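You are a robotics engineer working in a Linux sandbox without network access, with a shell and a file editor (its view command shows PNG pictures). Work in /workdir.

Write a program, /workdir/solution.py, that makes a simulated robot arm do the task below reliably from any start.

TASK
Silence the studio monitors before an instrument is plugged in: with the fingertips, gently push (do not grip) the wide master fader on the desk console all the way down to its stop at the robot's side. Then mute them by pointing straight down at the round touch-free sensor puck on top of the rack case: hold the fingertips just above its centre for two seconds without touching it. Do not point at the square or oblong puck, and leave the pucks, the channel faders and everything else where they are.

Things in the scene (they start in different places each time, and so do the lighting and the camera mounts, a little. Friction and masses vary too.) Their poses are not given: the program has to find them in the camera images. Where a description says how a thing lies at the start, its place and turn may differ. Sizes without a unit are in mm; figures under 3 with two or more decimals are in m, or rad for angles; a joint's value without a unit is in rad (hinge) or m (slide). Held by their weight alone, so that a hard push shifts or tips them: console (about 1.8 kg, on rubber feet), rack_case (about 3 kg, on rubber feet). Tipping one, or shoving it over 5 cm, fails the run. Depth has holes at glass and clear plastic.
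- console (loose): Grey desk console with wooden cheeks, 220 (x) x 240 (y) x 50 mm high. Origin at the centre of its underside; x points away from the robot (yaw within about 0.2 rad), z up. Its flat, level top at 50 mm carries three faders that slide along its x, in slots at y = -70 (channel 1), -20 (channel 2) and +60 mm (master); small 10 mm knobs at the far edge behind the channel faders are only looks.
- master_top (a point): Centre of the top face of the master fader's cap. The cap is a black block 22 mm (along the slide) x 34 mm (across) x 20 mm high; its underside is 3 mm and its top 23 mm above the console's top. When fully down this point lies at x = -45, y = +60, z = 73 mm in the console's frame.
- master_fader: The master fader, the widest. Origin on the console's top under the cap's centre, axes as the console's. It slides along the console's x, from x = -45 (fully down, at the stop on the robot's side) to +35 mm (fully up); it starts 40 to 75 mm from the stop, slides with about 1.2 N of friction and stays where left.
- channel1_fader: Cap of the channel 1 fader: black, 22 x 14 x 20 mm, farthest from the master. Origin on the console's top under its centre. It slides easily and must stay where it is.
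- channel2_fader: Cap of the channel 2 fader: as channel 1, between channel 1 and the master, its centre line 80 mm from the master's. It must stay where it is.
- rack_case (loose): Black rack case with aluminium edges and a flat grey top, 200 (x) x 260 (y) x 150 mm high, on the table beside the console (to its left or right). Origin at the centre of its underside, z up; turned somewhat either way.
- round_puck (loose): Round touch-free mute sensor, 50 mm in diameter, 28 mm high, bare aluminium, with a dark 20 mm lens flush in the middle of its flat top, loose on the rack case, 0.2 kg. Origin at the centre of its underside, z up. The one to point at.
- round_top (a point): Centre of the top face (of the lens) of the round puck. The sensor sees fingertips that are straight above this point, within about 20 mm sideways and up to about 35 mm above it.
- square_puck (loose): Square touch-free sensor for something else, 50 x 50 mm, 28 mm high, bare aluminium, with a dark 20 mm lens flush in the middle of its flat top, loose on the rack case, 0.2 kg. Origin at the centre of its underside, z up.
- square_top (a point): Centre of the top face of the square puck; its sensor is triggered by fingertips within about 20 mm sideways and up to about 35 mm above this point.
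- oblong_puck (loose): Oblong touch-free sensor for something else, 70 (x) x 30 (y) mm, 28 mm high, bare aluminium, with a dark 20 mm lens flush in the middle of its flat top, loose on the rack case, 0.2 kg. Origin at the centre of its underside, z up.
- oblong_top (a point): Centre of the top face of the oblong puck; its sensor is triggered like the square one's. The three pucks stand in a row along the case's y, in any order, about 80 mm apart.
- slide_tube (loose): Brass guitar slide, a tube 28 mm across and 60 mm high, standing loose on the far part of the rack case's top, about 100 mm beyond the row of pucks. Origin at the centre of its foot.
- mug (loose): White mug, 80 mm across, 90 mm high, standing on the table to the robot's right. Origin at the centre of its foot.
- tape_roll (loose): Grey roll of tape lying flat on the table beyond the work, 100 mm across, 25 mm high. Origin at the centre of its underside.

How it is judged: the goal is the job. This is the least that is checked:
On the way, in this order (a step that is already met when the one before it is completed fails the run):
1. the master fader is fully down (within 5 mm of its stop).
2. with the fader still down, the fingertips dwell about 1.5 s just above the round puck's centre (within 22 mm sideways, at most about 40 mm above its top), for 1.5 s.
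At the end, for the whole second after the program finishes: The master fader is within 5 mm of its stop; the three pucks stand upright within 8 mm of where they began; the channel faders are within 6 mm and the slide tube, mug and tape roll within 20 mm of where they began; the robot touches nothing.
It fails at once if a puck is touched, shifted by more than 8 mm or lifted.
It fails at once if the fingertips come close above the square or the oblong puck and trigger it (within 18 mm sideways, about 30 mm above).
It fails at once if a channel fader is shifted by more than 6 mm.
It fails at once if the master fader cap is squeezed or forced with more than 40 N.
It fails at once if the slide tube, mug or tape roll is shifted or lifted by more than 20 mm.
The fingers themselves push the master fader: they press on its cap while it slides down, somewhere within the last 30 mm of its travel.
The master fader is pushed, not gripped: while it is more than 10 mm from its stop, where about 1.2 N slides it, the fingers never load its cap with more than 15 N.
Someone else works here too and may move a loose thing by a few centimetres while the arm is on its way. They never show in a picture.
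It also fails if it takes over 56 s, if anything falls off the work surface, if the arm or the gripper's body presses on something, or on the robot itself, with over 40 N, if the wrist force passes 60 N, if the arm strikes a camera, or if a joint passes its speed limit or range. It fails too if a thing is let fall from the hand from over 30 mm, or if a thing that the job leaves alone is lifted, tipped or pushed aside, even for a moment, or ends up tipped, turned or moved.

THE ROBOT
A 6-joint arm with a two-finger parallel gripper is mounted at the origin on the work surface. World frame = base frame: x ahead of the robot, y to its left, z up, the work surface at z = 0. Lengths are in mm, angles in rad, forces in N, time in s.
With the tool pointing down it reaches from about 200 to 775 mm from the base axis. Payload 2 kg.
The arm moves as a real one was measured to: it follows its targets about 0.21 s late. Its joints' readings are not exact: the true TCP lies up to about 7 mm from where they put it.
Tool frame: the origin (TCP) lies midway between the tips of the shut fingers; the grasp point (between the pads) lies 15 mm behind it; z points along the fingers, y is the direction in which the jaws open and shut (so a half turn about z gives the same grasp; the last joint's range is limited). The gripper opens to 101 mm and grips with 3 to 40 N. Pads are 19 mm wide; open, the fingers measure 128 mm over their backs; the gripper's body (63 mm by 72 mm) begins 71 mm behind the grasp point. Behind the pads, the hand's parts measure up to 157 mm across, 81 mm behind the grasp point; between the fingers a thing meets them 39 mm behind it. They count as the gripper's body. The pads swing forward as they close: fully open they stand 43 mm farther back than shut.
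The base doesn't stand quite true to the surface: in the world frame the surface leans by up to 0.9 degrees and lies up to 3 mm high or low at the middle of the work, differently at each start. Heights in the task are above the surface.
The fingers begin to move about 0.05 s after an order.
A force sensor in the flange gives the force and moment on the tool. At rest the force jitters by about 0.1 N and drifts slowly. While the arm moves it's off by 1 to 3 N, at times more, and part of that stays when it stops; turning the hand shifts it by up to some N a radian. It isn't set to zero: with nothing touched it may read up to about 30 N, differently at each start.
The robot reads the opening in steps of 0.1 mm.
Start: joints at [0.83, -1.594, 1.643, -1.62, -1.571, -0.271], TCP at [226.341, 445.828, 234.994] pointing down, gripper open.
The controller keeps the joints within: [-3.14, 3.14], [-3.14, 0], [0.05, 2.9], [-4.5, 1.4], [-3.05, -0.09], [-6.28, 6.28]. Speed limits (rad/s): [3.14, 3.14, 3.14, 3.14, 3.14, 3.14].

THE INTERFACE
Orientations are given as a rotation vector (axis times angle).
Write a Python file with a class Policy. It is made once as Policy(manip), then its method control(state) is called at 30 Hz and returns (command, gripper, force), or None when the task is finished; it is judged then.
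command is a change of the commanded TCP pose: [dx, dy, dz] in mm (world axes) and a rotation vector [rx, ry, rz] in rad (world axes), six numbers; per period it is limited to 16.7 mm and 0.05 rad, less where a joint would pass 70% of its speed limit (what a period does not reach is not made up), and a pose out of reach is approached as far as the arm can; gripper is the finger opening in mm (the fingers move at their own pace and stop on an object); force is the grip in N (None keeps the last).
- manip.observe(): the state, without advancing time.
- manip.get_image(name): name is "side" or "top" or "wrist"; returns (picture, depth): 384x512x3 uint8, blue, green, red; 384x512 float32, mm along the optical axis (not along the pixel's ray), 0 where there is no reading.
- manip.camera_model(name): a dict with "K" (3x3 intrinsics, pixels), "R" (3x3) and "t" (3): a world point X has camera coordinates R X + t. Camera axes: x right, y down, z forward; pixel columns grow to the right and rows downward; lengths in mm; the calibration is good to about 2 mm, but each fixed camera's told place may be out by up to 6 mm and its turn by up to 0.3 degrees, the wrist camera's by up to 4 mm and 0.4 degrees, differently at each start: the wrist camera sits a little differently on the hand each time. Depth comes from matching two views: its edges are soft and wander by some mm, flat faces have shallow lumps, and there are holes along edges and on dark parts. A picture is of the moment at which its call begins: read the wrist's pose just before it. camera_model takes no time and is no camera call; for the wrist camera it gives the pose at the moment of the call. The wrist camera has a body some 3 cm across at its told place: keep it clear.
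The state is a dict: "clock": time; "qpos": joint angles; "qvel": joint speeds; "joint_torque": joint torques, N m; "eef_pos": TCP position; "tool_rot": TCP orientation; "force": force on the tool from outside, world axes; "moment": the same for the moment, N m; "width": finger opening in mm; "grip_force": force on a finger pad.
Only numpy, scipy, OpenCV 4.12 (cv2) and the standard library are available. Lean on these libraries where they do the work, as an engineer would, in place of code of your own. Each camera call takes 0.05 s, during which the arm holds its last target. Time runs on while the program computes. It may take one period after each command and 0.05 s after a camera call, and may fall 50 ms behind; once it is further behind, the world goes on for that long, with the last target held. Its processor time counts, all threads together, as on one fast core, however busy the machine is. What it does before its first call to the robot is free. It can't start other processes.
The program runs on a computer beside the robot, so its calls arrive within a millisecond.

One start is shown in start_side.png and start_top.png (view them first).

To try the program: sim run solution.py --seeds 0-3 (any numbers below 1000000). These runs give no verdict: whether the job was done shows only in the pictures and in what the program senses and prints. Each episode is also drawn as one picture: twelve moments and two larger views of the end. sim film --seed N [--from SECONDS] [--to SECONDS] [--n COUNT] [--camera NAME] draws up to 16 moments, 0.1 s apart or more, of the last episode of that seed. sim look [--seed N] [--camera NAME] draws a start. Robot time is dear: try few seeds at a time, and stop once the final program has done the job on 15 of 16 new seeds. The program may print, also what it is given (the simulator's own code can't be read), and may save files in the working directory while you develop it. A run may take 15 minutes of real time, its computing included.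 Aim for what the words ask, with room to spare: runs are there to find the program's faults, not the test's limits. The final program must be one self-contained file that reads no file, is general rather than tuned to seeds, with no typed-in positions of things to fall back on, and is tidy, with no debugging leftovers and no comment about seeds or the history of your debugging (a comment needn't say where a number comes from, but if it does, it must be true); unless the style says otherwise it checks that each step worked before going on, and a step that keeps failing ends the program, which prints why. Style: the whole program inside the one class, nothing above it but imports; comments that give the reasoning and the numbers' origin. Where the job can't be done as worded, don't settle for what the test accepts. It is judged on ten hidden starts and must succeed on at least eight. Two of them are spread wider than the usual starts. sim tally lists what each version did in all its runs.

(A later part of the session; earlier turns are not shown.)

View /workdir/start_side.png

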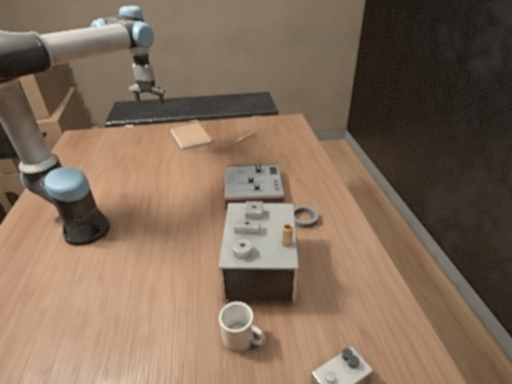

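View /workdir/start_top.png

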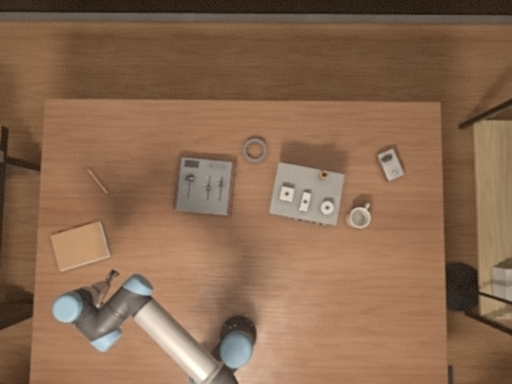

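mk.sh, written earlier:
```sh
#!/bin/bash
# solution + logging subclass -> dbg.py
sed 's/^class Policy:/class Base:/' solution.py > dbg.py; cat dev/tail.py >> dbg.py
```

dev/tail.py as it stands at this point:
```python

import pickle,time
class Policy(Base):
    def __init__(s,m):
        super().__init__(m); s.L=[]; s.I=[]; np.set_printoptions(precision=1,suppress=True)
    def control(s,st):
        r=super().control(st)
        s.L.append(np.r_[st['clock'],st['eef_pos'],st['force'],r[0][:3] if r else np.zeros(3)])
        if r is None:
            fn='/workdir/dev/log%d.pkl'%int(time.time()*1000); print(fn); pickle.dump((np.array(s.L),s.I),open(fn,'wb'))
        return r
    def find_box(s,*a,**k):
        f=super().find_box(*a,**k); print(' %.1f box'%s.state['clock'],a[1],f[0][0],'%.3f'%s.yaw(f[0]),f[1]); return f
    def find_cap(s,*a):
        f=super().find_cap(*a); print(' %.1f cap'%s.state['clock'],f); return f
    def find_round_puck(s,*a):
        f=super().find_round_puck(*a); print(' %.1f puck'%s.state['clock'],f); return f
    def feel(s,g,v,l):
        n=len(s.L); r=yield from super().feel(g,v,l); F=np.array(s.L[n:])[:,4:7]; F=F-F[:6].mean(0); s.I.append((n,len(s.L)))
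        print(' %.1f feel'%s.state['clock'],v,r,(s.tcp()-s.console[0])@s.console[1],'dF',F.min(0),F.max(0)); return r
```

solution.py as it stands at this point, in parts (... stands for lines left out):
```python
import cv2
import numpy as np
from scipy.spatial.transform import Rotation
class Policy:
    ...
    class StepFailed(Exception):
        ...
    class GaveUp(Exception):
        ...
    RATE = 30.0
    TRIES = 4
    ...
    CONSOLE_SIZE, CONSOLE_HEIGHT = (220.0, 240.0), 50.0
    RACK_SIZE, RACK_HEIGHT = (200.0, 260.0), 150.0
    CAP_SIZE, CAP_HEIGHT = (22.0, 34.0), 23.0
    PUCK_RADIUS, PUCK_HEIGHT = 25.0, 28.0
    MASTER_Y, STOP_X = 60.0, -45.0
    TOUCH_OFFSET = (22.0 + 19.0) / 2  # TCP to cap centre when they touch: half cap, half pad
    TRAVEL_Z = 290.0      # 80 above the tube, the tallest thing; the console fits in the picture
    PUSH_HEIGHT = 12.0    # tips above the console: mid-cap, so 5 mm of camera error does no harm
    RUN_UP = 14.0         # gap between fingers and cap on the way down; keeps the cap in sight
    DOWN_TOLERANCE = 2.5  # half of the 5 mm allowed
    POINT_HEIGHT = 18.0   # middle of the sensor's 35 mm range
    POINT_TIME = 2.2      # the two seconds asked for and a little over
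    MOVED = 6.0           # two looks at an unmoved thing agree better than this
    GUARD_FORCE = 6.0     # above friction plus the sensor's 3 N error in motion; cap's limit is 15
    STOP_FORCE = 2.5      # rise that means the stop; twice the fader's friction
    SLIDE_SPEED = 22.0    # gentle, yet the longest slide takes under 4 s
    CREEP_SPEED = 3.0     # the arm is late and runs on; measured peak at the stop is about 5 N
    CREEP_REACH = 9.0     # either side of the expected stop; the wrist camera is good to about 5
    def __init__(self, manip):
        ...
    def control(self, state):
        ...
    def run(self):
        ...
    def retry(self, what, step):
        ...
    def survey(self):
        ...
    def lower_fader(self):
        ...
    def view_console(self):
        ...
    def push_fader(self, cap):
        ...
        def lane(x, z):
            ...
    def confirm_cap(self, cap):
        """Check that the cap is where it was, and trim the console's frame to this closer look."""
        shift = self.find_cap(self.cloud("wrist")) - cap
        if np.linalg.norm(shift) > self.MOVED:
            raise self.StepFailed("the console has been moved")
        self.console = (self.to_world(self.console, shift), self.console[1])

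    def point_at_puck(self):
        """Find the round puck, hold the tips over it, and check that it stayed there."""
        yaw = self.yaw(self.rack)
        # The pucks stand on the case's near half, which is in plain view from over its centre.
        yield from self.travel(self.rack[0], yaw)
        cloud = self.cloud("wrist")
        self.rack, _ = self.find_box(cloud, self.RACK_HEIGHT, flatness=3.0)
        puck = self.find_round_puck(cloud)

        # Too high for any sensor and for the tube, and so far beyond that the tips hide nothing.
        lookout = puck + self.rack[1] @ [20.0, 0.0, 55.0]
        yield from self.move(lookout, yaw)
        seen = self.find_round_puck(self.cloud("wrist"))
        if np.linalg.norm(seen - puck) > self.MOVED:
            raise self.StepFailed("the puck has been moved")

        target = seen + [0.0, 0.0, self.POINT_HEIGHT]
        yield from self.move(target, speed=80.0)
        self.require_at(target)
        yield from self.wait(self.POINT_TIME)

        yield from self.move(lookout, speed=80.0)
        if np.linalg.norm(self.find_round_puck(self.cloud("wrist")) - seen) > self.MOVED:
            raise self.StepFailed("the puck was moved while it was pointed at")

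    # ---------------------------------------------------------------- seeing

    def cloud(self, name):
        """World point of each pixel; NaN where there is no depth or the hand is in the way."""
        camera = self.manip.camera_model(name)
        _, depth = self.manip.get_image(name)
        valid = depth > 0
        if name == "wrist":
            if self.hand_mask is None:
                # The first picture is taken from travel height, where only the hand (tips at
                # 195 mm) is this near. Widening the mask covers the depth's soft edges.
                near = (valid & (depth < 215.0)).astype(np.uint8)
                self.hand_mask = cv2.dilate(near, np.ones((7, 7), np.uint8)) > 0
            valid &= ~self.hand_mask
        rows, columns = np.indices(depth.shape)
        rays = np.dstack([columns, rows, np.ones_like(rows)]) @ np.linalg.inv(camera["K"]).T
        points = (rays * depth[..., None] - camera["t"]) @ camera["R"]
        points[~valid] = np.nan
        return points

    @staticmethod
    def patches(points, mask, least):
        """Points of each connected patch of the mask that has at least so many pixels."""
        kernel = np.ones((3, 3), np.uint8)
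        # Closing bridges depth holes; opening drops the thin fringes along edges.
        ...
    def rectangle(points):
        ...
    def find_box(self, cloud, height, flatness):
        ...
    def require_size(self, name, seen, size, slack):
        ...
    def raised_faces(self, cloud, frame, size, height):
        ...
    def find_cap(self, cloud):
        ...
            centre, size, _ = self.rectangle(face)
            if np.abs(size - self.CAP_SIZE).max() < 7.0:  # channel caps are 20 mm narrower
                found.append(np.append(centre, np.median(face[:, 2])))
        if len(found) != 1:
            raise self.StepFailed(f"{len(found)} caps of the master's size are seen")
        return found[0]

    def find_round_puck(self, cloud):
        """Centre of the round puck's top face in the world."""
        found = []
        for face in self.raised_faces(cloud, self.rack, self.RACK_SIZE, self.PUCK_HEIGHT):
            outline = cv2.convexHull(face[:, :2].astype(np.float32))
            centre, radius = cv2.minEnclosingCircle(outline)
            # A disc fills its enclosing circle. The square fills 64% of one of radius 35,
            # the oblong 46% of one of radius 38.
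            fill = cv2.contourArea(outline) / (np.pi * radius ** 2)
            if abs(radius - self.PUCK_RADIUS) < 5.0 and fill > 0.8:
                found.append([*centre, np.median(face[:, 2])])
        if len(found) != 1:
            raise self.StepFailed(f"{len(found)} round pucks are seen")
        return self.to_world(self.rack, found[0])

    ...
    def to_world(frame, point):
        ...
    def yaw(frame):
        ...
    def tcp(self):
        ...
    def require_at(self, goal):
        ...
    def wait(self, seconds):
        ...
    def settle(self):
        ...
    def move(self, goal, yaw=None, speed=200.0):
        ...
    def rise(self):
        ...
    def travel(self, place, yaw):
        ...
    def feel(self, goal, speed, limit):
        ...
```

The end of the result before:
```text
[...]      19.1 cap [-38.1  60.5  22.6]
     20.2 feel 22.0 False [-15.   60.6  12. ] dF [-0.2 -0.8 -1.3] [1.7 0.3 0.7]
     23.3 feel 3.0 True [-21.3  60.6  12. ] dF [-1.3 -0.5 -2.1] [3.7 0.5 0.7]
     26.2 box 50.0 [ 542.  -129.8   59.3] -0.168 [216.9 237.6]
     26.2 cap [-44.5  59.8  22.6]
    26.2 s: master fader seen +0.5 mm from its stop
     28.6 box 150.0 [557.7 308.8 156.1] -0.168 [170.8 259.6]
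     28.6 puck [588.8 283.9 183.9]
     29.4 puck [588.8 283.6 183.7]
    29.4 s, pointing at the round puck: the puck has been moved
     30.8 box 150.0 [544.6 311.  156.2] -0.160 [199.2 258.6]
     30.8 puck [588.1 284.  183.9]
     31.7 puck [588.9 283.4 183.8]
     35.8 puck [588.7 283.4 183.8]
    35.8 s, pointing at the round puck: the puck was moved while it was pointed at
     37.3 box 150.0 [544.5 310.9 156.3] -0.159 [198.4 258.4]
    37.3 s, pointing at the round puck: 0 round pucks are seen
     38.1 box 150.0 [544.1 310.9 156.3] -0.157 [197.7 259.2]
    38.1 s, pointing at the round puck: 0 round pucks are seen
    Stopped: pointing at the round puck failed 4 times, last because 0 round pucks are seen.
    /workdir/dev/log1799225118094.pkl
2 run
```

```bash
cd /workdir; ls -t pics | head -3; sim film --seed 21 --from 27 --to 38.5 --n 9 --camera wrist; sim look --seed 21 --camera top
```

```text
film_20_21.png
film_20_20.png
film_18_17.png
picture: /workdir/pics/part_0_21.png
picture: /workdir/pics/look_1.png
```

View /workdir/pics/part_0_21.png

View /workdir/pics/look_1.png

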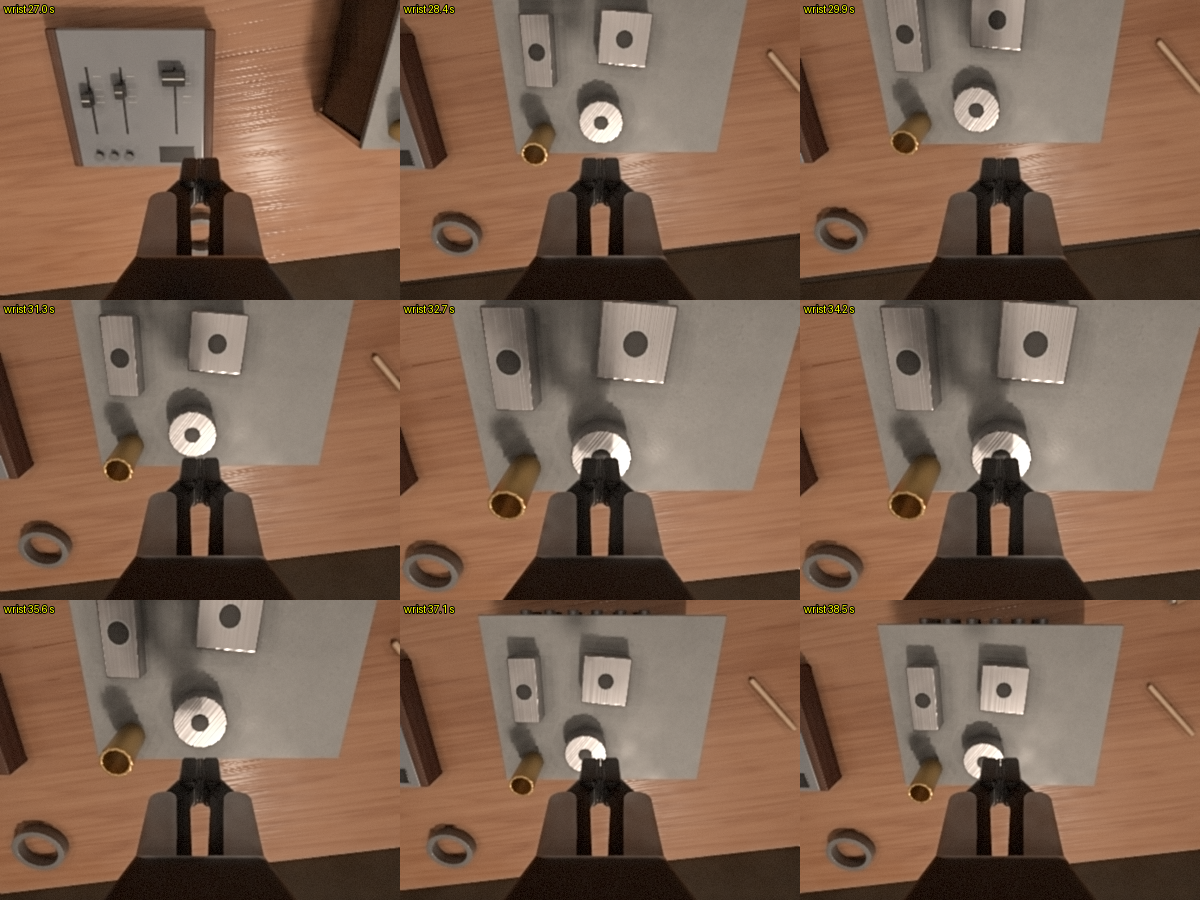

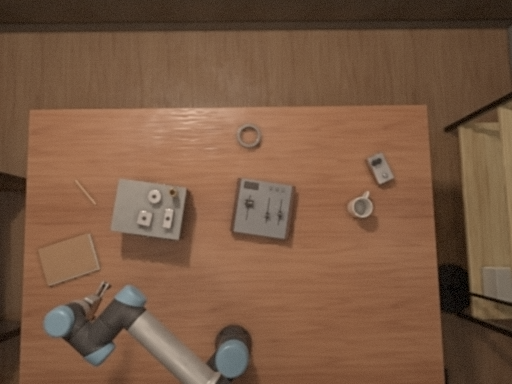

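```bash
cd /workdir; python3 - <<'E'
s=open('solution.py').read()
a=s.index('    def point_at_puck'); b=s.index('    # ---------------------------------------------------------------- seeing')
s=s[:a]+'''    def point_at_puck(self):
        """Find the round puck, hold the tips over it, and check that it stayed there."""
        puck = yield from self.view_rack()

        # 55 mm up is too high for any sensor (35) and for the tube (32 above the pucks), and
        # from 20 mm beyond the puck the fingertips hide none of it.
        clear = np.array([0.0, 0.0, 55.0])
        lookout = puck + clear + 20.0 * self.rack[1][:, 0]
        yield from self.move(lookout, self.yaw(self.rack))
        puck = self.confirm_puck(puck)

        # Straight down and up again, so the tips pass nothing that stands beside the puck.
        target = puck + [0.0, 0.0, self.POINT_HEIGHT]
        yield from self.move(puck + clear)
        yield from self.move(target, speed=60.0)
        self.require_at(target)
        yield from self.wait(self.POINT_TIME)
        yield from self.move(puck + clear, speed=100.0)

        yield from self.move(lookout)
        self.confirm_puck(puck)

    def view_rack(self):
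        """Search the rack case's top from above and return the round puck's place."""
        # One view shows puck tops from 115 mm before the TCP to 40 mm beyond it, where the
        # fingers get in the way; two views cover the whole 200 mm.
        rough = self.rack
        for x in (0.0, 65.0):
            yield from self.travel(self.to_world(rough, [x, 0, 0]), self.yaw(rough))
            cloud = self.cloud("wrist")
            if self.rack is rough:  # only the first view has the case's near edge in it
                self.rack, _ = self.find_box(cloud, self.RACK_HEIGHT, flatness=3.0)
            pucks = self.find_round_pucks(cloud)
            if len(pucks) == 1:
                return pucks[0]
        raise self.StepFailed("no single round puck is seen on the rack case")

    def confirm_puck(self, expected):
        """Check that the round puck is where it was, and return its place from this look."""
        for puck in self.find_round_pucks(self.cloud("wrist")):
            if np.linalg.norm(puck - expected) < self.MOVED:
                return puck
        raise self.StepFailed("the round puck is no longer where it was seen")

'''+s[b:]
def rep(a,b):
    global s
    assert s.count(a)==1,a
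    s=s.replace(a,b)
rep('''        rough = self.rack
        for x in (0.0, 65.0):
            yield from self.travel(self.to_world(rough, [x, 0, 0]), self.yaw(rough))
            cloud = self.cloud("wrist")
            if self.rack is rough:  # only''','''        for x in (0.0, 65.0):
            yield from self.travel(self.to_world(self.rack, [x, 0, 0]), self.yaw(self.rack))
            cloud = self.cloud("wrist")
            if x == 0.0:  # only''')
rep('''    def find_round_puck(self, cloud):
        """Centre of the round puck's top face in the world."""''','''    def find_round_pucks(self, cloud):
        """World centres of the top faces on the rack case that are 50 mm discs."""''')
rep('''                found.append([*centre, np.median(face[:, 2])])
        if len(found) != 1:
            raise self.StepFailed(f"{len(found)} round pucks are seen")
        return self.to_world(self.rack, found[0])
''','''                found.append(self.to_world(self.rack, [*centre, np.median(face[:, 2])]))
        return found
''')
open('solution.py','w').write(s)
t=open('dev/tail.py').read().replace('find_round_puck(','find_round_pucks(')
t=t.replace("s.state['clock'],f); return f\n    def feel","s.state['clock'],f,[(p-s.rack[0])@s.rack[1] for p in f]); return f\n    def feel")
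open('dev/tail.py','w').write(t)
E
dev/mk.sh; sim run dbg.py --seeds 21 | grep -v drawn; cat solution.py
```

```text
seed 21: ran (27.72 s)
  peaks (forces smoothed over 0.04 s; joint_speed as a share of its limit): {'wrist_N': 4.43, 'joint_speed': 0.52}
  printed:
     0.1 box 50.0 [ 549.5 -121.3   56.2] -0.174 [217.4 241.6]
     0.1 box 150.0 [549.3 316.9 156.1] -0.171 [197.1 254. ]
     4.4 box 50.0 [ 542.1 -129.7   59.3] -0.163 [217.5 238.1]
     4.4 cap [15.2 59.6 22.7]
     5.9 cap [15.3 59.5 21.9]
     7.7 feel 22.0 False [49.7 59.6 12.3] dF [-0.6 -0.4 -1.2] [1.1 1.2 0.7]
     7.7 cap [15.3 59.4 22.6]
     11.2 feel 22.0 False [-14.9  59.7  12.1] dF [-0.6 -0.8 -2. ] [2.3 1.4 1. ]
     13.9 feel 3.0 True [-20.2  59.6  11.9] dF [-1.1 -1.1 -2.4] [3.3 0.4 0.5]
     16.8 box 50.0 [ 542.3 -129.7   59.3] -0.171 [216.4 238.3]
     16.8 cap [-44.7  59.   22.6]
    16.8 s: master fader seen +0.3 mm from its stop
     19.4 box 150.0 [543.6 311.3 156.3] -0.160 [198.3 259.3]
     19.4 puck [] []
     20.2 puck [array([588.5, 283.8, 183.7])] [array([ 48.5, -20. ,  27.7])]
     20.9 puck [array([588.8, 283.5, 183.8])] [array([ 48.9, -20.3,  27.7])]
     26.4 puck [array([588.6, 283.1, 183.8])] [array([ 48.8, -20.7,  27.8])]
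    Done: the master fader is down and the round puck was pointed at.
    /workdir/dev/log1799225197493.pkl
1 run
import cv2
import numpy as np
from scipy.spatial.transform import Rotation


class Policy:
    """Push the master fader to its stop, then point at the round sensor puck.

    The top camera only says roughly where console and rack case are. All that the fingers act
    on is measured in the wrist camera's depth, which shares the arm's position error and so
    cancels it. Things may be moved meanwhile, so each target is looked at again from close by
    just before the fingers go in, and each result is looked at afterwards.

    The hand stays shut and points down, with its camera on the robot's side: the camera then
    sees the cap while the fingers stand behind it. Steps are generators that yield one command
    per period. A frame is a pair (origin, axes as columns). Units: mm, rad, N, s.
    """

    class StepFailed(Exception):
        """A check did not pass; the step may be tried again."""

    class GaveUp(Exception):
        """A step kept failing; the program ends."""

    RATE = 30.0
    TRIES = 4

    # Sizes from the task: (x, y) of the top face, and its height above what the thing stands on.
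    CONSOLE_SIZE, CONSOLE_HEIGHT = (220.0, 240.0), 50.0
    RACK_SIZE, RACK_HEIGHT = (200.0, 260.0), 150.0
    CAP_SIZE, CAP_HEIGHT = (22.0, 34.0), 23.0
    PUCK_RADIUS, PUCK_HEIGHT = 25.0, 28.0
    MASTER_Y, STOP_X = 60.0, -45.0
    TOUCH_OFFSET = (22.0 + 19.0) / 2  # TCP to cap centre when they touch: half cap, half pad

    TRAVEL_Z = 290.0      # 80 above the tube, the tallest thing; the console fits in the picture
    PUSH_HEIGHT = 12.0    # tips above the console: mid-cap, so 5 mm of camera error does no harm
    RUN_UP = 14.0         # gap between fingers and cap on the way down; keeps the cap in sight
    DOWN_TOLERANCE = 2.5  # half of the 5 mm allowed
    POINT_HEIGHT = 18.0   # middle of the sensor's 35 mm range
    POINT_TIME = 2.2      # the two seconds asked for and a little over
    MOVED = 6.0           # two looks at an unmoved thing agree better than this

    GUARD_FORCE = 6.0     # above friction plus the sensor's 3 N error in motion; cap's limit is 15
    STOP_FORCE = 2.5      # rise that means the stop; twice the fader's friction
    SLIDE_SPEED = 22.0    # gentle, yet the longest slide takes under 4 s
    CREEP_SPEED = 3.0     # the arm is late and runs on; measured peak at the stop is about 5 N
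    CREEP_REACH = 9.0     # either side of the expected stop; the wrist camera is good to about 5

    def __init__(self, manip):
        self.manip = manip
        self.state = None
        self.hand_mask = None
        self.console = self.rack = None  # latest frames, at the centres of their tops
        self.steps = self.run()

    def control(self, state):
        self.state = state
        command = next(self.steps, None)
        if command is None:
            return None
        return command, 0.0, 10.0  # fingers shut, lightly, throughout

    # ---------------------------------------------------------------- the job

    def run(self):
        try:
            yield from self.retry("finding console and rack case", self.survey)
            yield from self.retry("lowering the master fader", self.lower_fader)
            yield from self.retry("pointing at the round puck", self.point_at_puck)
            print("Done: the master fader is down and the round puck was pointed at.")
        except self.GaveUp as error:
            print(f"Stopped: {error}.")
            yield from self.rise()

    def retry(self, what, step):
        """Run a step until its checks pass, and give up if it keeps failing."""
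        for _ in range(self.TRIES):
            try:
                return (yield from step())
            except self.StepFailed as error:
                reason = error
                print(f"{self.state['clock']:.1f} s, {what}: {reason}")
        raise self.GaveUp(f"{what} failed {self.TRIES} times, last because {reason}")

    def survey(self):
        """Rough frames of console and rack case, while the arm is still out of the way."""
        yield from self.wait(0.1)
        cloud = self.cloud("top")
        # 1.7 m from this camera the depth is some mm rough and a pixel is 4 mm wide.
        self.console, size = self.find_box(cloud, self.CONSOLE_HEIGHT, flatness=8.0)
        self.require_size("console", size, self.CONSOLE_SIZE, slack=40.0)
        self.rack, size = self.find_box(cloud, self.RACK_HEIGHT, flatness=8.0)
        self.require_size("rack case", size, self.RACK_SIZE, slack=40.0)

    def lower_fader(self):
        """Push the master fader if it is up, and see from above that it is down."""
        cap = yield from self.view_console()
        if cap[0] - self.STOP_X > self.DOWN_TOLERANCE:
            yield from self.push_fader(cap)
            cap = yield from self.view_console()
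        left = cap[0] - self.STOP_X
        if left > self.DOWN_TOLERANCE:
            raise self.StepFailed(f"the cap is still {left:.1f} mm from its stop")
        print(f"{self.state['clock']:.1f} s: master fader seen {left:+.1f} mm from its stop")

    def view_console(self):
        """Measure the console from above and return the master cap's place in its frame."""
        # From here the picture holds all four edges of the top with some centimetres to spare.
        yield from self.travel(self.to_world(self.console, [-15, 30, 0]), self.yaw(self.console))
        cloud = self.cloud("wrist")
        # The frame is kept even if the top is cut off: the next try is then better centred.
        self.console, size = self.find_box(cloud, self.CONSOLE_HEIGHT, flatness=3.0)
        self.require_size("console", size, self.CONSOLE_SIZE, slack=7.0)
        cap = self.find_cap(cloud)
        if abs(cap[1] - self.MASTER_Y) > self.MOVED:
            raise self.StepFailed("the widest cap is not in the master's slot")
        return cap

    def push_fader(self, cap):
        """Put the fingertips down behind the cap, slide it to its stop and back off."""
        behind = cap[0] + self.TOUCH_OFFSET + self.RUN_UP
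        above = self.CAP_HEIGHT + 15.0  # clears the caps wherever they may have been moved to

        def lane(x, z):
            return self.to_world(self.console, [x, cap[1], z])

        yield from self.move(lane(behind, above), self.yaw(self.console))
        self.require_at(lane(behind, above))
        self.confirm_cap(cap)

        blocked = yield from self.feel(lane(behind, self.PUSH_HEIGHT),
                                       self.SLIDE_SPEED, self.GUARD_FORCE)
        if blocked:
            raise self.StepFailed("the fingers met something on the way down")
        self.confirm_cap(cap)

        # Slide most of the way, then creep: the stop must be felt before the console shifts.
        stop = self.STOP_X + self.TOUCH_OFFSET
        blocked = yield from self.feel(lane(stop + self.CREEP_REACH, self.PUSH_HEIGHT),
                                       self.SLIDE_SPEED, self.GUARD_FORCE)
        if not blocked:
            yield from self.feel(lane(stop - self.CREEP_REACH, self.PUSH_HEIGHT),
                                 self.CREEP_SPEED, self.STOP_FORCE)
        # Clear the cap before rising, so as not to rub on it.
        yield from self.move(self.tcp() + 6.0 * self.console[1][:, 0])

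    def confirm_cap(self, cap):
        """Check that the cap is where it was, and trim the console's frame to this closer look."""
        shift = self.find_cap(self.cloud("wrist")) - cap
        if np.linalg.norm(shift) > self.MOVED:
            raise self.StepFailed("the console has been moved")
        self.console = (self.to_world(self.console, shift), self.console[1])

    def point_at_puck(self):
        """Find the round puck, hold the tips over it, and check that it stayed there."""
        puck = yield from self.view_rack()

        # 55 mm up is too high for any sensor (35) and for the tube (32 above the pucks), and
        # from 20 mm beyond the puck the fingertips hide none of it.
        clear = np.array([0.0, 0.0, 55.0])
        lookout = puck + clear + 20.0 * self.rack[1][:, 0]
        yield from self.move(lookout, self.yaw(self.rack))
        puck = self.confirm_puck(puck)

        # Straight down and up again, so the tips pass nothing that stands beside the puck.
        target = puck + [0.0, 0.0, self.POINT_HEIGHT]
        yield from self.move(puck + clear)
        yield from self.move(target, speed=60.0)
        self.require_at(target)
        yield from self.wait(self.POINT_TIME)
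        yield from self.move(puck + clear, speed=100.0)

        yield from self.move(lookout)
        self.confirm_puck(puck)

    def view_rack(self):
        """Search the rack case's top from above and return the round puck's place."""
        # One view shows puck tops from 115 mm before the TCP to 40 mm beyond it, where the
        # fingers get in the way; two views cover the whole 200 mm.
        for x in (0.0, 65.0):
            yield from self.travel(self.to_world(self.rack, [x, 0, 0]), self.yaw(self.rack))
            cloud = self.cloud("wrist")
            if x == 0.0:  # only the first view has the case's near edge in it
                self.rack, _ = self.find_box(cloud, self.RACK_HEIGHT, flatness=3.0)
            pucks = self.find_round_pucks(cloud)
            if len(pucks) == 1:
                return pucks[0]
        raise self.StepFailed("no single round puck is seen on the rack case")

    def confirm_puck(self, expected):
        """Check that the round puck is where it was, and return its place from this look."""
        for puck in self.find_round_pucks(self.cloud("wrist")):
            if np.linalg.norm(puck - expected) < self.MOVED:
                return puck
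        raise self.StepFailed("the round puck is no longer where it was seen")

    # ---------------------------------------------------------------- seeing

    def cloud(self, name):
        """World point of each pixel; NaN where there is no depth or the hand is in the way."""
        camera = self.manip.camera_model(name)
        _, depth = self.manip.get_image(name)
        valid = depth > 0
        if name == "wrist":
            if self.hand_mask is None:
                # The first picture is taken from travel height, where only the hand (tips at
                # 195 mm) is this near. Widening the mask covers the depth's soft edges.
                near = (valid & (depth < 215.0)).astype(np.uint8)
                self.hand_mask = cv2.dilate(near, np.ones((7, 7), np.uint8)) > 0
            valid &= ~self.hand_mask
        rows, columns = np.indices(depth.shape)
        rays = np.dstack([columns, rows, np.ones_like(rows)]) @ np.linalg.inv(camera["K"]).T
        points = (rays * depth[..., None] - camera["t"]) @ camera["R"]
        points[~valid] = np.nan
        return points

    @staticmethod
    def patches(points, mask, least):
        """Points of each connected patch of the mask that has at least so many pixels."""
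        kernel = np.ones((3, 3), np.uint8)
        # Closing bridges depth holes; opening drops the thin fringes along edges.
        solid = cv2.morphologyEx(mask.astype(np.uint8), cv2.MORPH_CLOSE, kernel)
        solid = cv2.morphologyEx(solid, cv2.MORPH_OPEN, kernel)
        count, labels, stats, _ = cv2.connectedComponentsWithStats(solid)
        return [points[(labels == k) & mask] for k in range(1, count)
                if stats[k, cv2.CC_STAT_AREA] >= least]

    @staticmethod
    def rectangle(points):
        """Centre, (x, y) size and turn (within 45 degrees) of the tightest rectangle."""
        centre, size, degrees = cv2.minAreaRect(points[:, :2].astype(np.float32))
        quarters = round(degrees / 90.0)
        size = size[::-1] if quarters % 2 else size
        return np.array(centre), np.array(size), np.radians(degrees - 90.0 * quarters)

    def find_box(self, cloud, height, flatness):
        """Frame at the centre of the largest flat top of this height, and the top's size."""
        # Furniture beyond the arm's 775 mm reach is no candidate.
        within = np.hypot(cloud[..., 0], cloud[..., 1]) < 1000.0
        # Heights count from the table as this camera sees it, which removes most of the
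        # camera's and the base's errors; 20 mm covers the lean that is left.
        table = np.median(cloud[within & (np.abs(cloud[..., 2]) < 30.0), 2])
        level = self.patches(cloud, within & (np.abs(cloud[..., 2] - table - height) < 20.0), 500)
        if not level:
            raise self.StepFailed(f"no flat top is seen {height:.0f} mm high")
        top = max(level, key=len)[::3]
        design = np.column_stack([top[:, :2], np.ones(len(top))])
        plane = np.array([0.0, 0.0, np.median(top[:, 2])])
        for band in (3.0 * flatness, 2.0 * flatness, flatness):  # sheds walls, caps and knobs
            near = np.abs(design @ plane - top[:, 2]) < band
            plane = np.linalg.lstsq(design[near], top[near, 2], rcond=None)[0]

        rise = cloud[..., 2] - cloud[..., :2] @ plane[:2] - plane[2]
        flat = self.patches(cloud, within & (np.abs(rise) < flatness), 300)
        if not flat:
            raise self.StepFailed(f"the top {height:.0f} mm high is not flat")
        centre, size, turn = self.rectangle(max(flat, key=len))
        z = np.array([-plane[0], -plane[1], 1.0])
        z /= np.linalg.norm(z)
        x = np.cross([-np.sin(turn), np.cos(turn), 0.0], z)
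        x /= np.linalg.norm(x)
        origin = np.append(centre, centre @ plane[:2] + plane[2])
        return (origin, np.column_stack([x, np.cross(z, x), z])), size

    def require_size(self, name, seen, size, slack):
        if np.abs(seen - size).max() > slack:
            raise self.StepFailed(f"the {name} measures {seen.round()}, not {size}")

    def raised_faces(self, cloud, frame, size, height):
        """Top faces of the things of this height that stand on a box, in the box's frame."""
        local = (cloud - frame[0]) @ frame[1]
        # The margin keeps them in sight when the box has been moved since it was measured.
        over = np.all(np.abs(local[..., :2]) < np.array(size) / 2 + 40.0, axis=-1)
        faces = self.patches(local, over & (np.abs(local[..., 2] - height) < 7.0), 100)
        # The band also catches the upper part of the side walls; keep only the top itself.
        faces = [face[np.abs(face[:, 2] - np.median(face[:, 2])) < 2.5] for face in faces]
        return [face for face in faces if len(face) >= 50]

    def find_cap(self, cloud):
        """Centre of the master cap's top face in the console's frame."""
        found = []
        for face in self.raised_faces(cloud, self.console, self.CONSOLE_SIZE, self.CAP_HEIGHT):
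            centre, size, _ = self.rectangle(face)
            if np.abs(size - self.CAP_SIZE).max() < 7.0:  # channel caps are 20 mm narrower
                found.append(np.append(centre, np.median(face[:, 2])))
        if len(found) != 1:
            raise self.StepFailed(f"{len(found)} caps of the master's size are seen")
        return found[0]

    def find_round_pucks(self, cloud):
        """World centres of the top faces on the rack case that are 50 mm discs."""
        found = []
        for face in self.raised_faces(cloud, self.rack, self.RACK_SIZE, self.PUCK_HEIGHT):
            outline = cv2.convexHull(face[:, :2].astype(np.float32))
            centre, radius = cv2.minEnclosingCircle(outline)
            # A disc fills its enclosing circle. The square fills 64% of one of radius 35,
            # the oblong 46% of one of radius 38.
            fill = cv2.contourArea(outline) / (np.pi * radius ** 2)
            if abs(radius - self.PUCK_RADIUS) < 5.0 and fill > 0.8:
                found.append(self.to_world(self.rack, [*centre, np.median(face[:, 2])]))
        return found

    @staticmethod
    def to_world(frame, point):
        return frame[0] + frame[1] @ np.asarray(point, float)

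    @staticmethod
    def yaw(frame):
        return np.arctan2(frame[1][1, 0], frame[1][0, 0])

    # ---------------------------------------------------------------- moving

    def tcp(self):
        return np.array(self.state["eef_pos"], float)

    def require_at(self, goal):
        miss = np.linalg.norm(self.tcp() - goal)
        if miss > 3.0:
            raise self.StepFailed(f"the arm stopped {miss:.0f} mm short of its goal")

    def wait(self, seconds):
        for _ in range(round(seconds * self.RATE)):
            yield np.zeros(6)

    def settle(self):
        """Let the arm catch up; it is 0.21 s late. The next move starts from its reading."""
        yield from self.wait(0.4)

    def move(self, goal, yaw=None, speed=200.0):
        """Straight, eased move at this mean speed; with a yaw, point down facing that way."""
        shift = np.asarray(goal, float) - self.tcp()
        turn = np.zeros(3)
        if yaw is not None:
            # A half turn about y points the tool down with its x, the camera's side, backwards.
            wanted = Rotation.from_euler("yz", [np.pi, yaw])
            turn = (wanted * Rotation.from_rotvec(self.state["tool_rot"]).inv()).as_rotvec()
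        # Easing peaks at 1.57 times the mean: 10 mm and 0.04 rad a period, within the limits.
        seconds = max(np.linalg.norm(shift) / speed, np.linalg.norm(turn) / 0.75, 0.3)
        phase = np.linspace(0.0, np.pi, int(np.ceil(seconds * self.RATE)) + 1)
        for share in np.diff(-np.cos(phase) / 2):
            yield np.append(shift, turn) * share
        yield from self.settle()

    def rise(self):
        if self.tcp()[2] < self.TRAVEL_Z - 10.0:
            yield from self.move([*self.tcp()[:2], self.TRAVEL_Z])

    def travel(self, place, yaw):
        """Go straight up to travel height, then across until over the place."""
        yield from self.rise()
        yield from self.move([*place[:2], self.TRAVEL_Z], yaw)

    def feel(self, goal, speed, limit):
        """Move straight until the force against the motion rises by the limit; True if it did."""
        # The sensor has an offset that shifts with every move, so it is zeroed here.
        readings = []
        for command in self.wait(0.2):
            yield command
            readings.append(self.state["force"])
        zero = np.mean(readings, axis=0)

        start = self.tcp()
        length = np.linalg.norm(goal - start)
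        direction = (goal - start) / length
        periods = int(np.ceil(length / speed * self.RATE))
        sent = 0.0
        for period in range(periods + round(0.3 * self.RATE)):  # also while the arm catches up
            if (zero - self.state["force"]) @ direction > limit:
                # Take back the lead that the target has over the arm, and 1 mm more.
                lead = sent - (self.tcp() - start) @ direction
                yield np.append(-(lead + 1.0) * direction, np.zeros(3))
                yield from self.settle()
                return True
            step = length / periods if period < periods else 0.0
            sent += step
            yield np.append(step * direction, np.zeros(3))
        return False
```

```bash
cd /workdir; sim run solution.py --seeds 100-107 | grep -v "printed:"
```

```text
seed 100: ran (28.6 s)
  peaks (forces smoothed over 0.04 s; joint_speed as a share of its limit): {'wrist_N': 5.17, 'joint_speed': 0.47}
    18.4 s: master fader seen -0.2 mm from its stop
    Done: the master fader is down and the round puck was pointed at.
seed 101: ran (27.9 s)
  peaks (forces smoothed over 0.04 s; joint_speed as a share of its limit): {'wrist_N': 4.69, 'joint_speed': 0.5}
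    17.5 s: master fader seen +0.0 mm from its stop
    Done: the master fader is down and the round puck was pointed at.
seed 102: ran (28.15 s)
  peaks (forces smoothed over 0.04 s; joint_speed as a share of its limit): {'wrist_N': 6.19, 'joint_speed': 0.57}
    17.3 s: master fader seen -0.4 mm from its stop
    Done: the master fader is down and the round puck was pointed at.
seed 103: ran (28.37 s)
  peaks (forces smoothed over 0.04 s; joint_speed as a share of its limit): {'wrist_N': 4.69, 'joint_speed': 0.51}
    18.0 s: master fader seen -0.2 mm from its stop
    Done: the master fader is down and the round puck was pointed at.
seed 104: ran (28.73 s)
  peaks (forces smoothed over 0.04 s; joint_speed as a share of its limit): {'wrist_N': 4.59, 'joint_speed': 0.55}
    18.4 s: master fader seen +0.2 mm from its stop
    Done: the master fader is down and the round puck was pointed at.
seed 105: ran (27.67 s)
  peaks (forces smoothed over 0.04 s; joint_speed as a share of its limit): {'wrist_N': 5.54, 'joint_speed': 0.54}
    17.6 s: master fader seen -0.2 mm from its stop
    Done: the master fader is down and the round puck was pointed at.
seed 106: ran (28.13 s)
  peaks (forces smoothed over 0.04 s; joint_speed as a share of its limit): {'wrist_N': 6.0, 'joint_speed': 0.53}
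    17.6 s: master fader seen +0.4 mm from its stop
    Done: the master fader is down and the round puck was pointed at.
seed 107: ran (27.97 s)
  peaks (forces smoothed over 0.04 s; joint_speed as a share of its limit): {'wrist_N': 5.79, 'joint_speed': 0.55}
    17.8 s: master fader seen +0.4 mm from its stop
    Done: the master fader is down and the round puck was pointed at.
seed 100 drawn, picture: /workdir/pics/film_29_100.png
seed 101 drawn, picture: /workdir/pics/film_29_101.png
seed 102 drawn, picture: /workdir/pics/film_29_102.png
seed 103 drawn, picture: /workdir/pics/film_29_103.png
seed 104 drawn, picture: /workdir/pics/film_29_104.png
seed 105 drawn, picture: /workdir/pics/film_29_105.png
seed 106 drawn, picture: /workdir/pics/film_29_106.png
seed 107 drawn, picture: /workdir/pics/film_29_107.png
8 run
```

```bash
cd /workdir; sim run solution.py --seeds 108-115 | grep -v "printed:"; sim tally; python3 - <<'E'
import cv2,glob,numpy as np
t=[]
for s in range(100,116):
    im=cv2.imread(glob.glob('pics/film_*_%d.png'%s)[0])[675:]
    t.append(cv2.resize(np.hstack([im[:,:600],im[60:330,720:1080].repeat(5,0)[::3].repeat(5,1)[:,::3]]),(680,255),interpolation=cv2.INTER_AREA))
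t+= [t[0]*0]*2
cv2.imwrite('dev/a.png',np.vstack([np.hstack(t[i:i+3]) for i in range(0,18,3)]))
E
sim film --seed 106 --from 20.5 --to 26.5 --n 12 --camera wrist
```

View /workdir/dev/a.png

```text
seed 108: ran (28.67 s)
  peaks (forces smoothed over 0.04 s; joint_speed as a share of its limit): {'wrist_N': 5.64, 'joint_speed': 0.57}
    18.6 s: master fader seen +0.4 mm from its stop
    Done: the master fader is down and the round puck was pointed at.
seed 109: ran (27.4 s)
  peaks (forces smoothed over 0.04 s; joint_speed as a share of its limit): {'wrist_N': 4.99, 'joint_speed': 0.51}
    16.9 s: master fader seen -0.8 mm from its stop
    Done: the master fader is down and the round puck was pointed at.
seed 110: ran (29.52 s)
  peaks (forces smoothed over 0.04 s; joint_speed as a share of its limit): {'wrist_N': 4.2, 'joint_speed': 0.49}
    18.2 s: master fader seen +0.7 mm from its stop
    Done: the master fader is down and the round puck was pointed at.
seed 111: ran (26.93 s)
  peaks (forces smoothed over 0.04 s; joint_speed as a share of its limit): {'wrist_N': 4.2, 'joint_speed': 0.59}
    17.0 s: master fader seen +0.9 mm from its stop
    Done: the master fader is down and the round puck was pointed at.
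seed 112: ran (27.83 s)
  peaks (forces smoothed over 0.04 s; joint_speed as a share of its limit): {'wrist_N': 4.13, 'joint_speed': 0.57}
    17.7 s: master fader seen +0.8 mm from its stop
    Done: the master fader is down and the round puck was pointed at.
seed 113: ran (26.6 s)
  peaks (forces smoothed over 0.04 s; joint_speed as a share of its limit): {'wrist_N': 4.02, 'joint_speed': 0.57}
    16.1 s: master fader seen +0.4 mm from its stop
    Done: the master fader is down and the round puck was pointed at.
seed 114: ran (28.07 s)
  peaks (forces smoothed over 0.04 s; joint_speed as a share of its limit): {'wrist_N': 4.11, 'joint_speed': 0.46}
    17.6 s: master fader seen +0.5 mm from its stop
    Done: the master fader is down and the round puck was pointed at.
seed 115: ran (27.1 s)
  peaks (forces smoothed over 0.04 s; joint_speed as a share of its limit): {'wrist_N': 5.22, 'joint_speed': 0.51}
    16.9 s: master fader seen -1.1 mm from its stop
    Done: the master fader is down and the round puck was pointed at.
seed 108 drawn, picture: /workdir/pics/film_37_108.png
seed 109 drawn, picture: /workdir/pics/film_37_109.png
seed 110 drawn, picture: /workdir/pics/film_37_110.png
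seed 111 drawn, picture: /workdir/pics/film_37_111.png
seed 112 drawn, picture: /workdir/pics/film_37_112.png
seed 113 drawn, picture: /workdir/pics/film_37_113.png
seed 114 drawn, picture: /workdir/pics/film_37_114.png
seed 115 drawn, picture: /workdir/pics/film_37_115.png
8 run
version 1, probe.py: 4 runs, on seeds 0-3; peak wrist force 0 N, highest fall 0 mm, largest shift of a thing to be left alone 0 mm
version 2, probe.py: 3 runs, on seeds 0-2; peak wrist force 1 N, highest fall 0 mm, largest shift of a thing to be left alone 0 mm
version 3, dbg.py: 3 runs, on seeds 0-2; peak wrist force 5 N, highest fall 0 mm, largest shift of a thing to be left alone 0 mm
version 4, dbg.py: 8 runs, on seeds 10-17; peak wrist force 6 N, highest fall 0 mm, largest shift of a thing to be left alone 0 mm
version 5, fault.py: 2 runs, on seeds 20-21; peak wrist force 5 N, highest fall 0 mm, largest shift of a thing to be left alone 0 mm
version 6, dbg.py: 1 runs, on seeds 21; peak wrist force 4 N, highest fall 0 mm, largest shift of a thing to be left alone 0 mm
version 7, solution.py as it stands: 16 runs, on seeds 100-115; peak wrist force 6 N, highest fall 0 mm, largest shift of a thing to be left alone 0 mm
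picture: /workdir/pics/part_1_106.png
```

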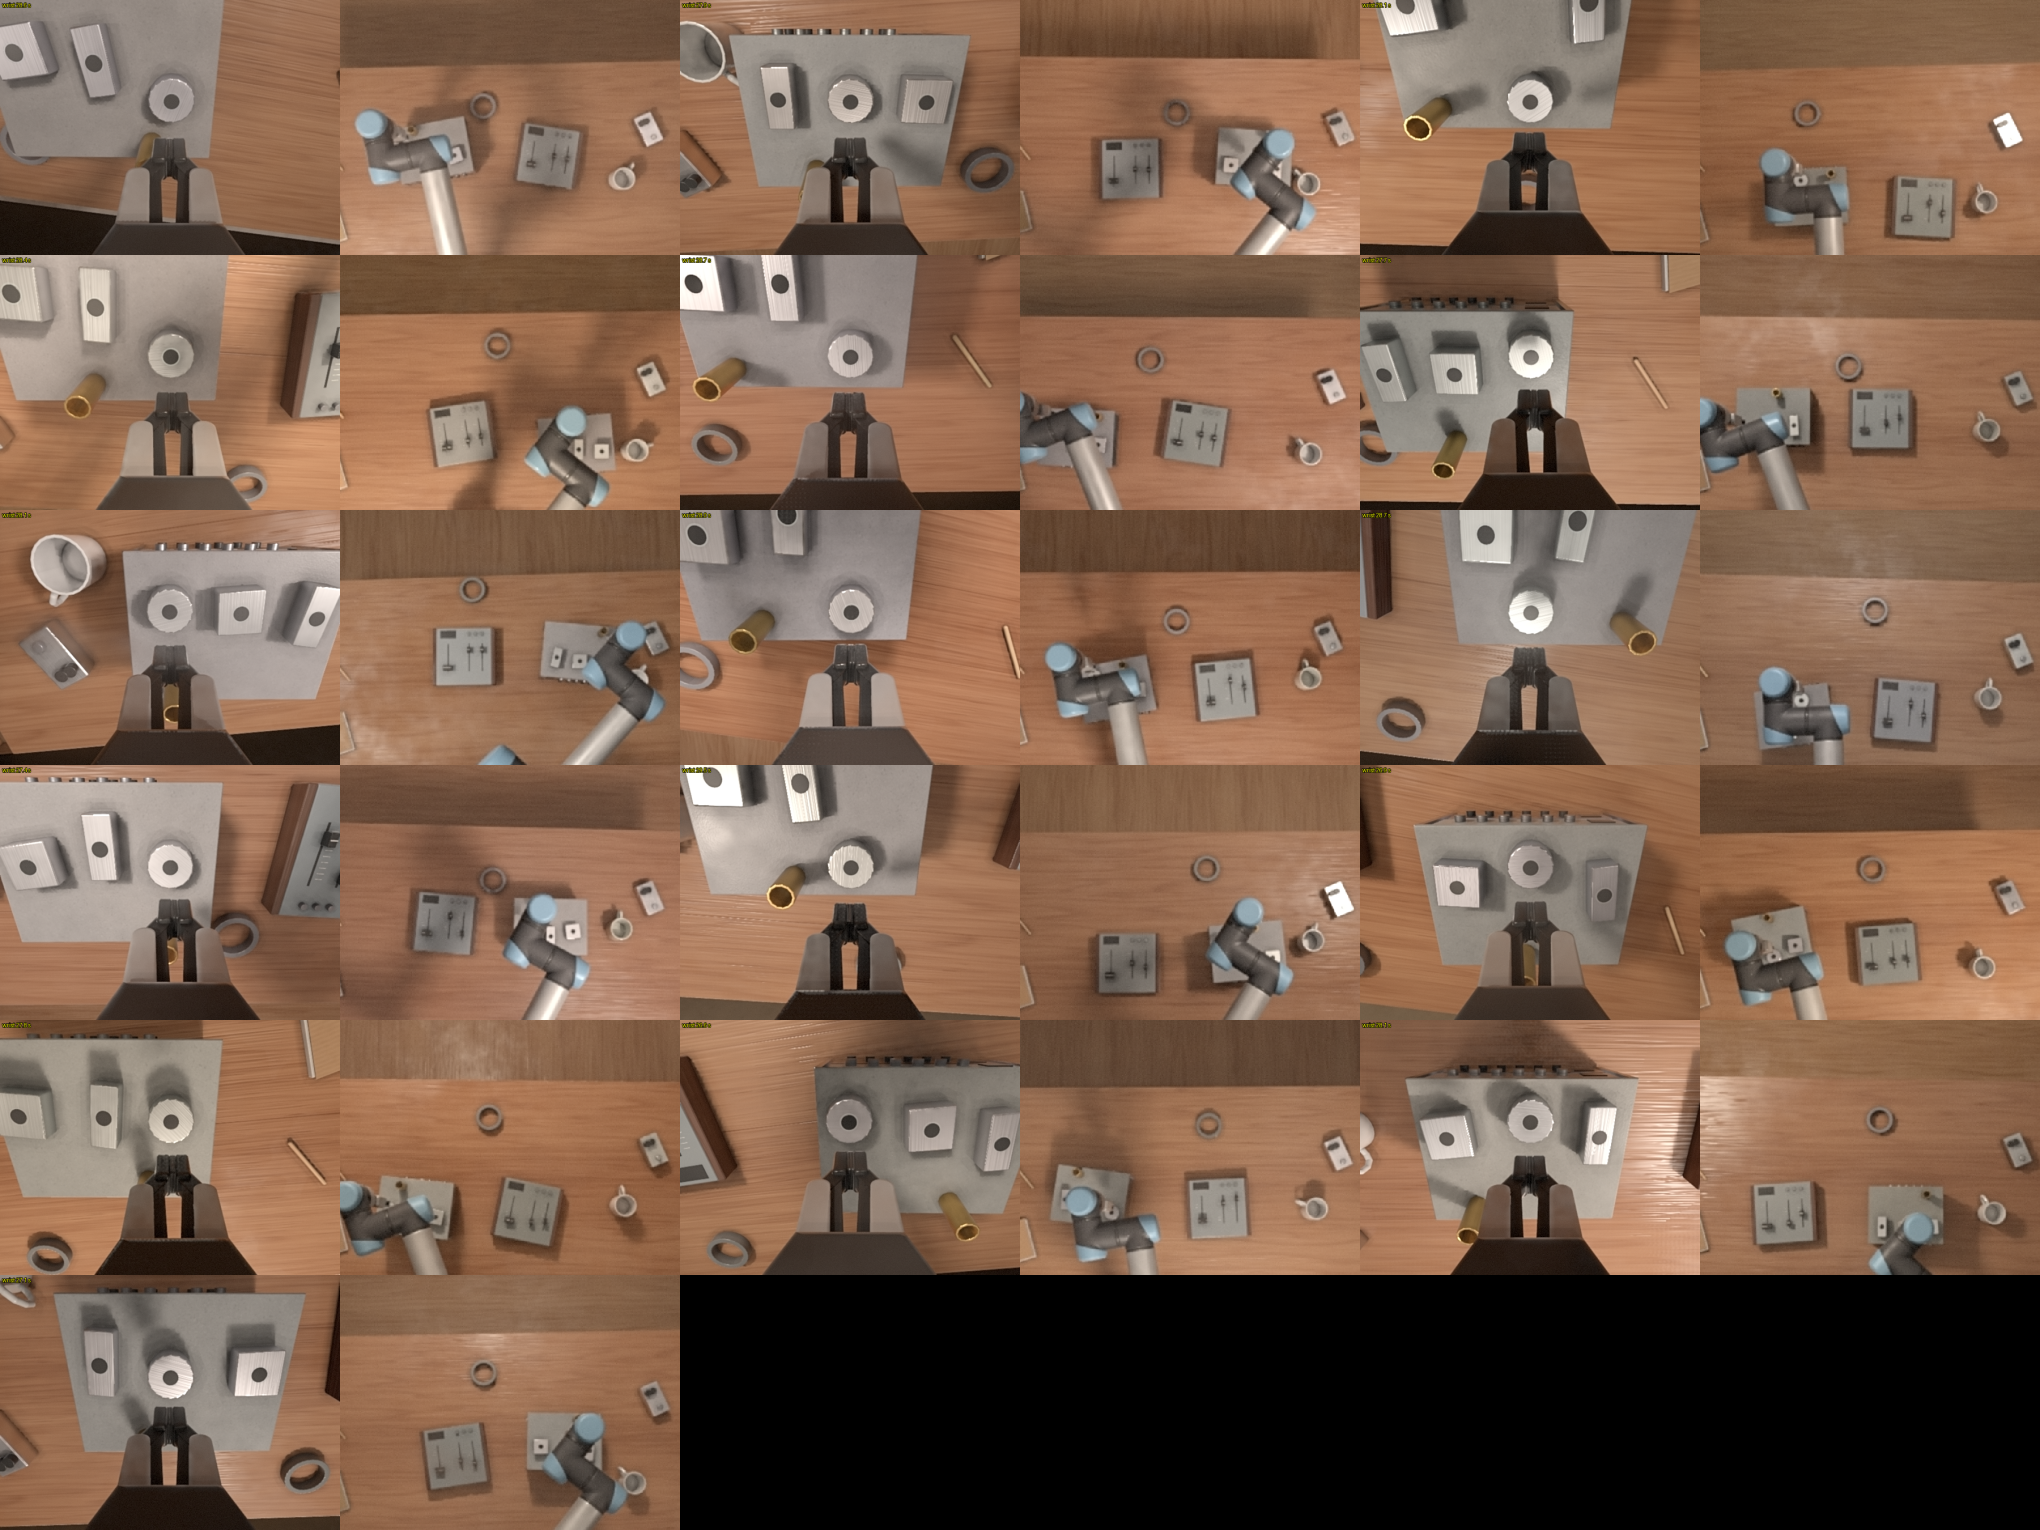

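View /workdir/pics/part_1_106.png

```bash
cd /workdir; mv probe.py dbg.py fault.py dev/; ls; awk 'length>100' solution.py
```

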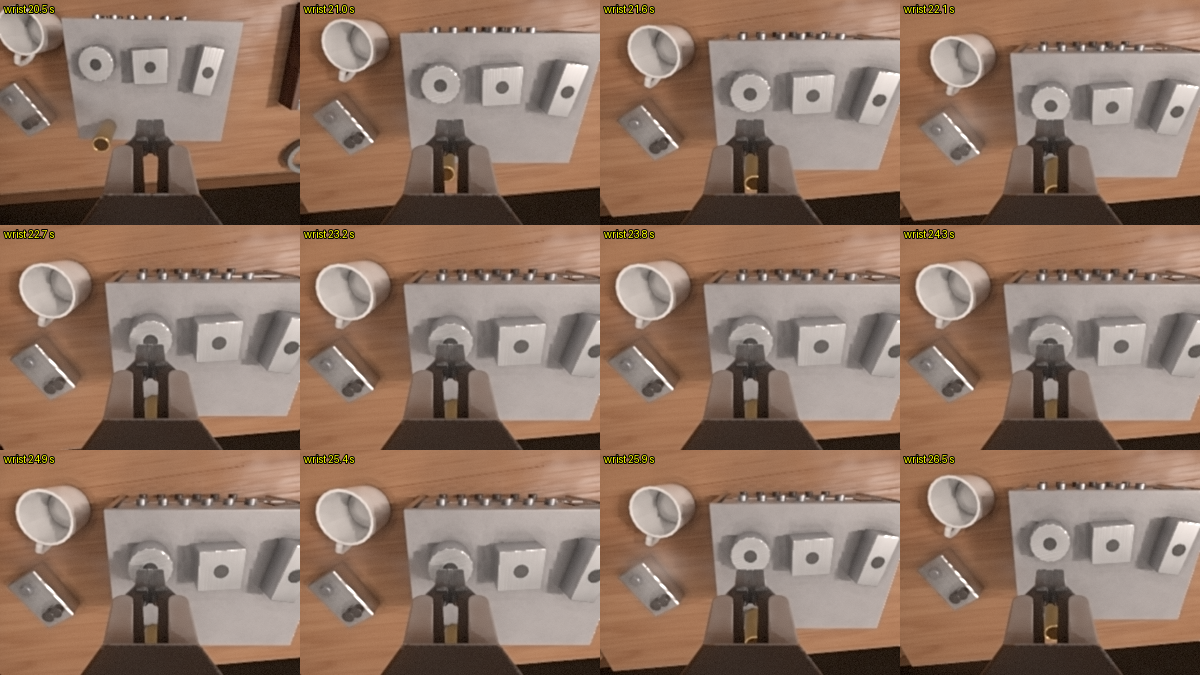

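```text
dev
pics
solution.py
start_side.png
start_top.png
```

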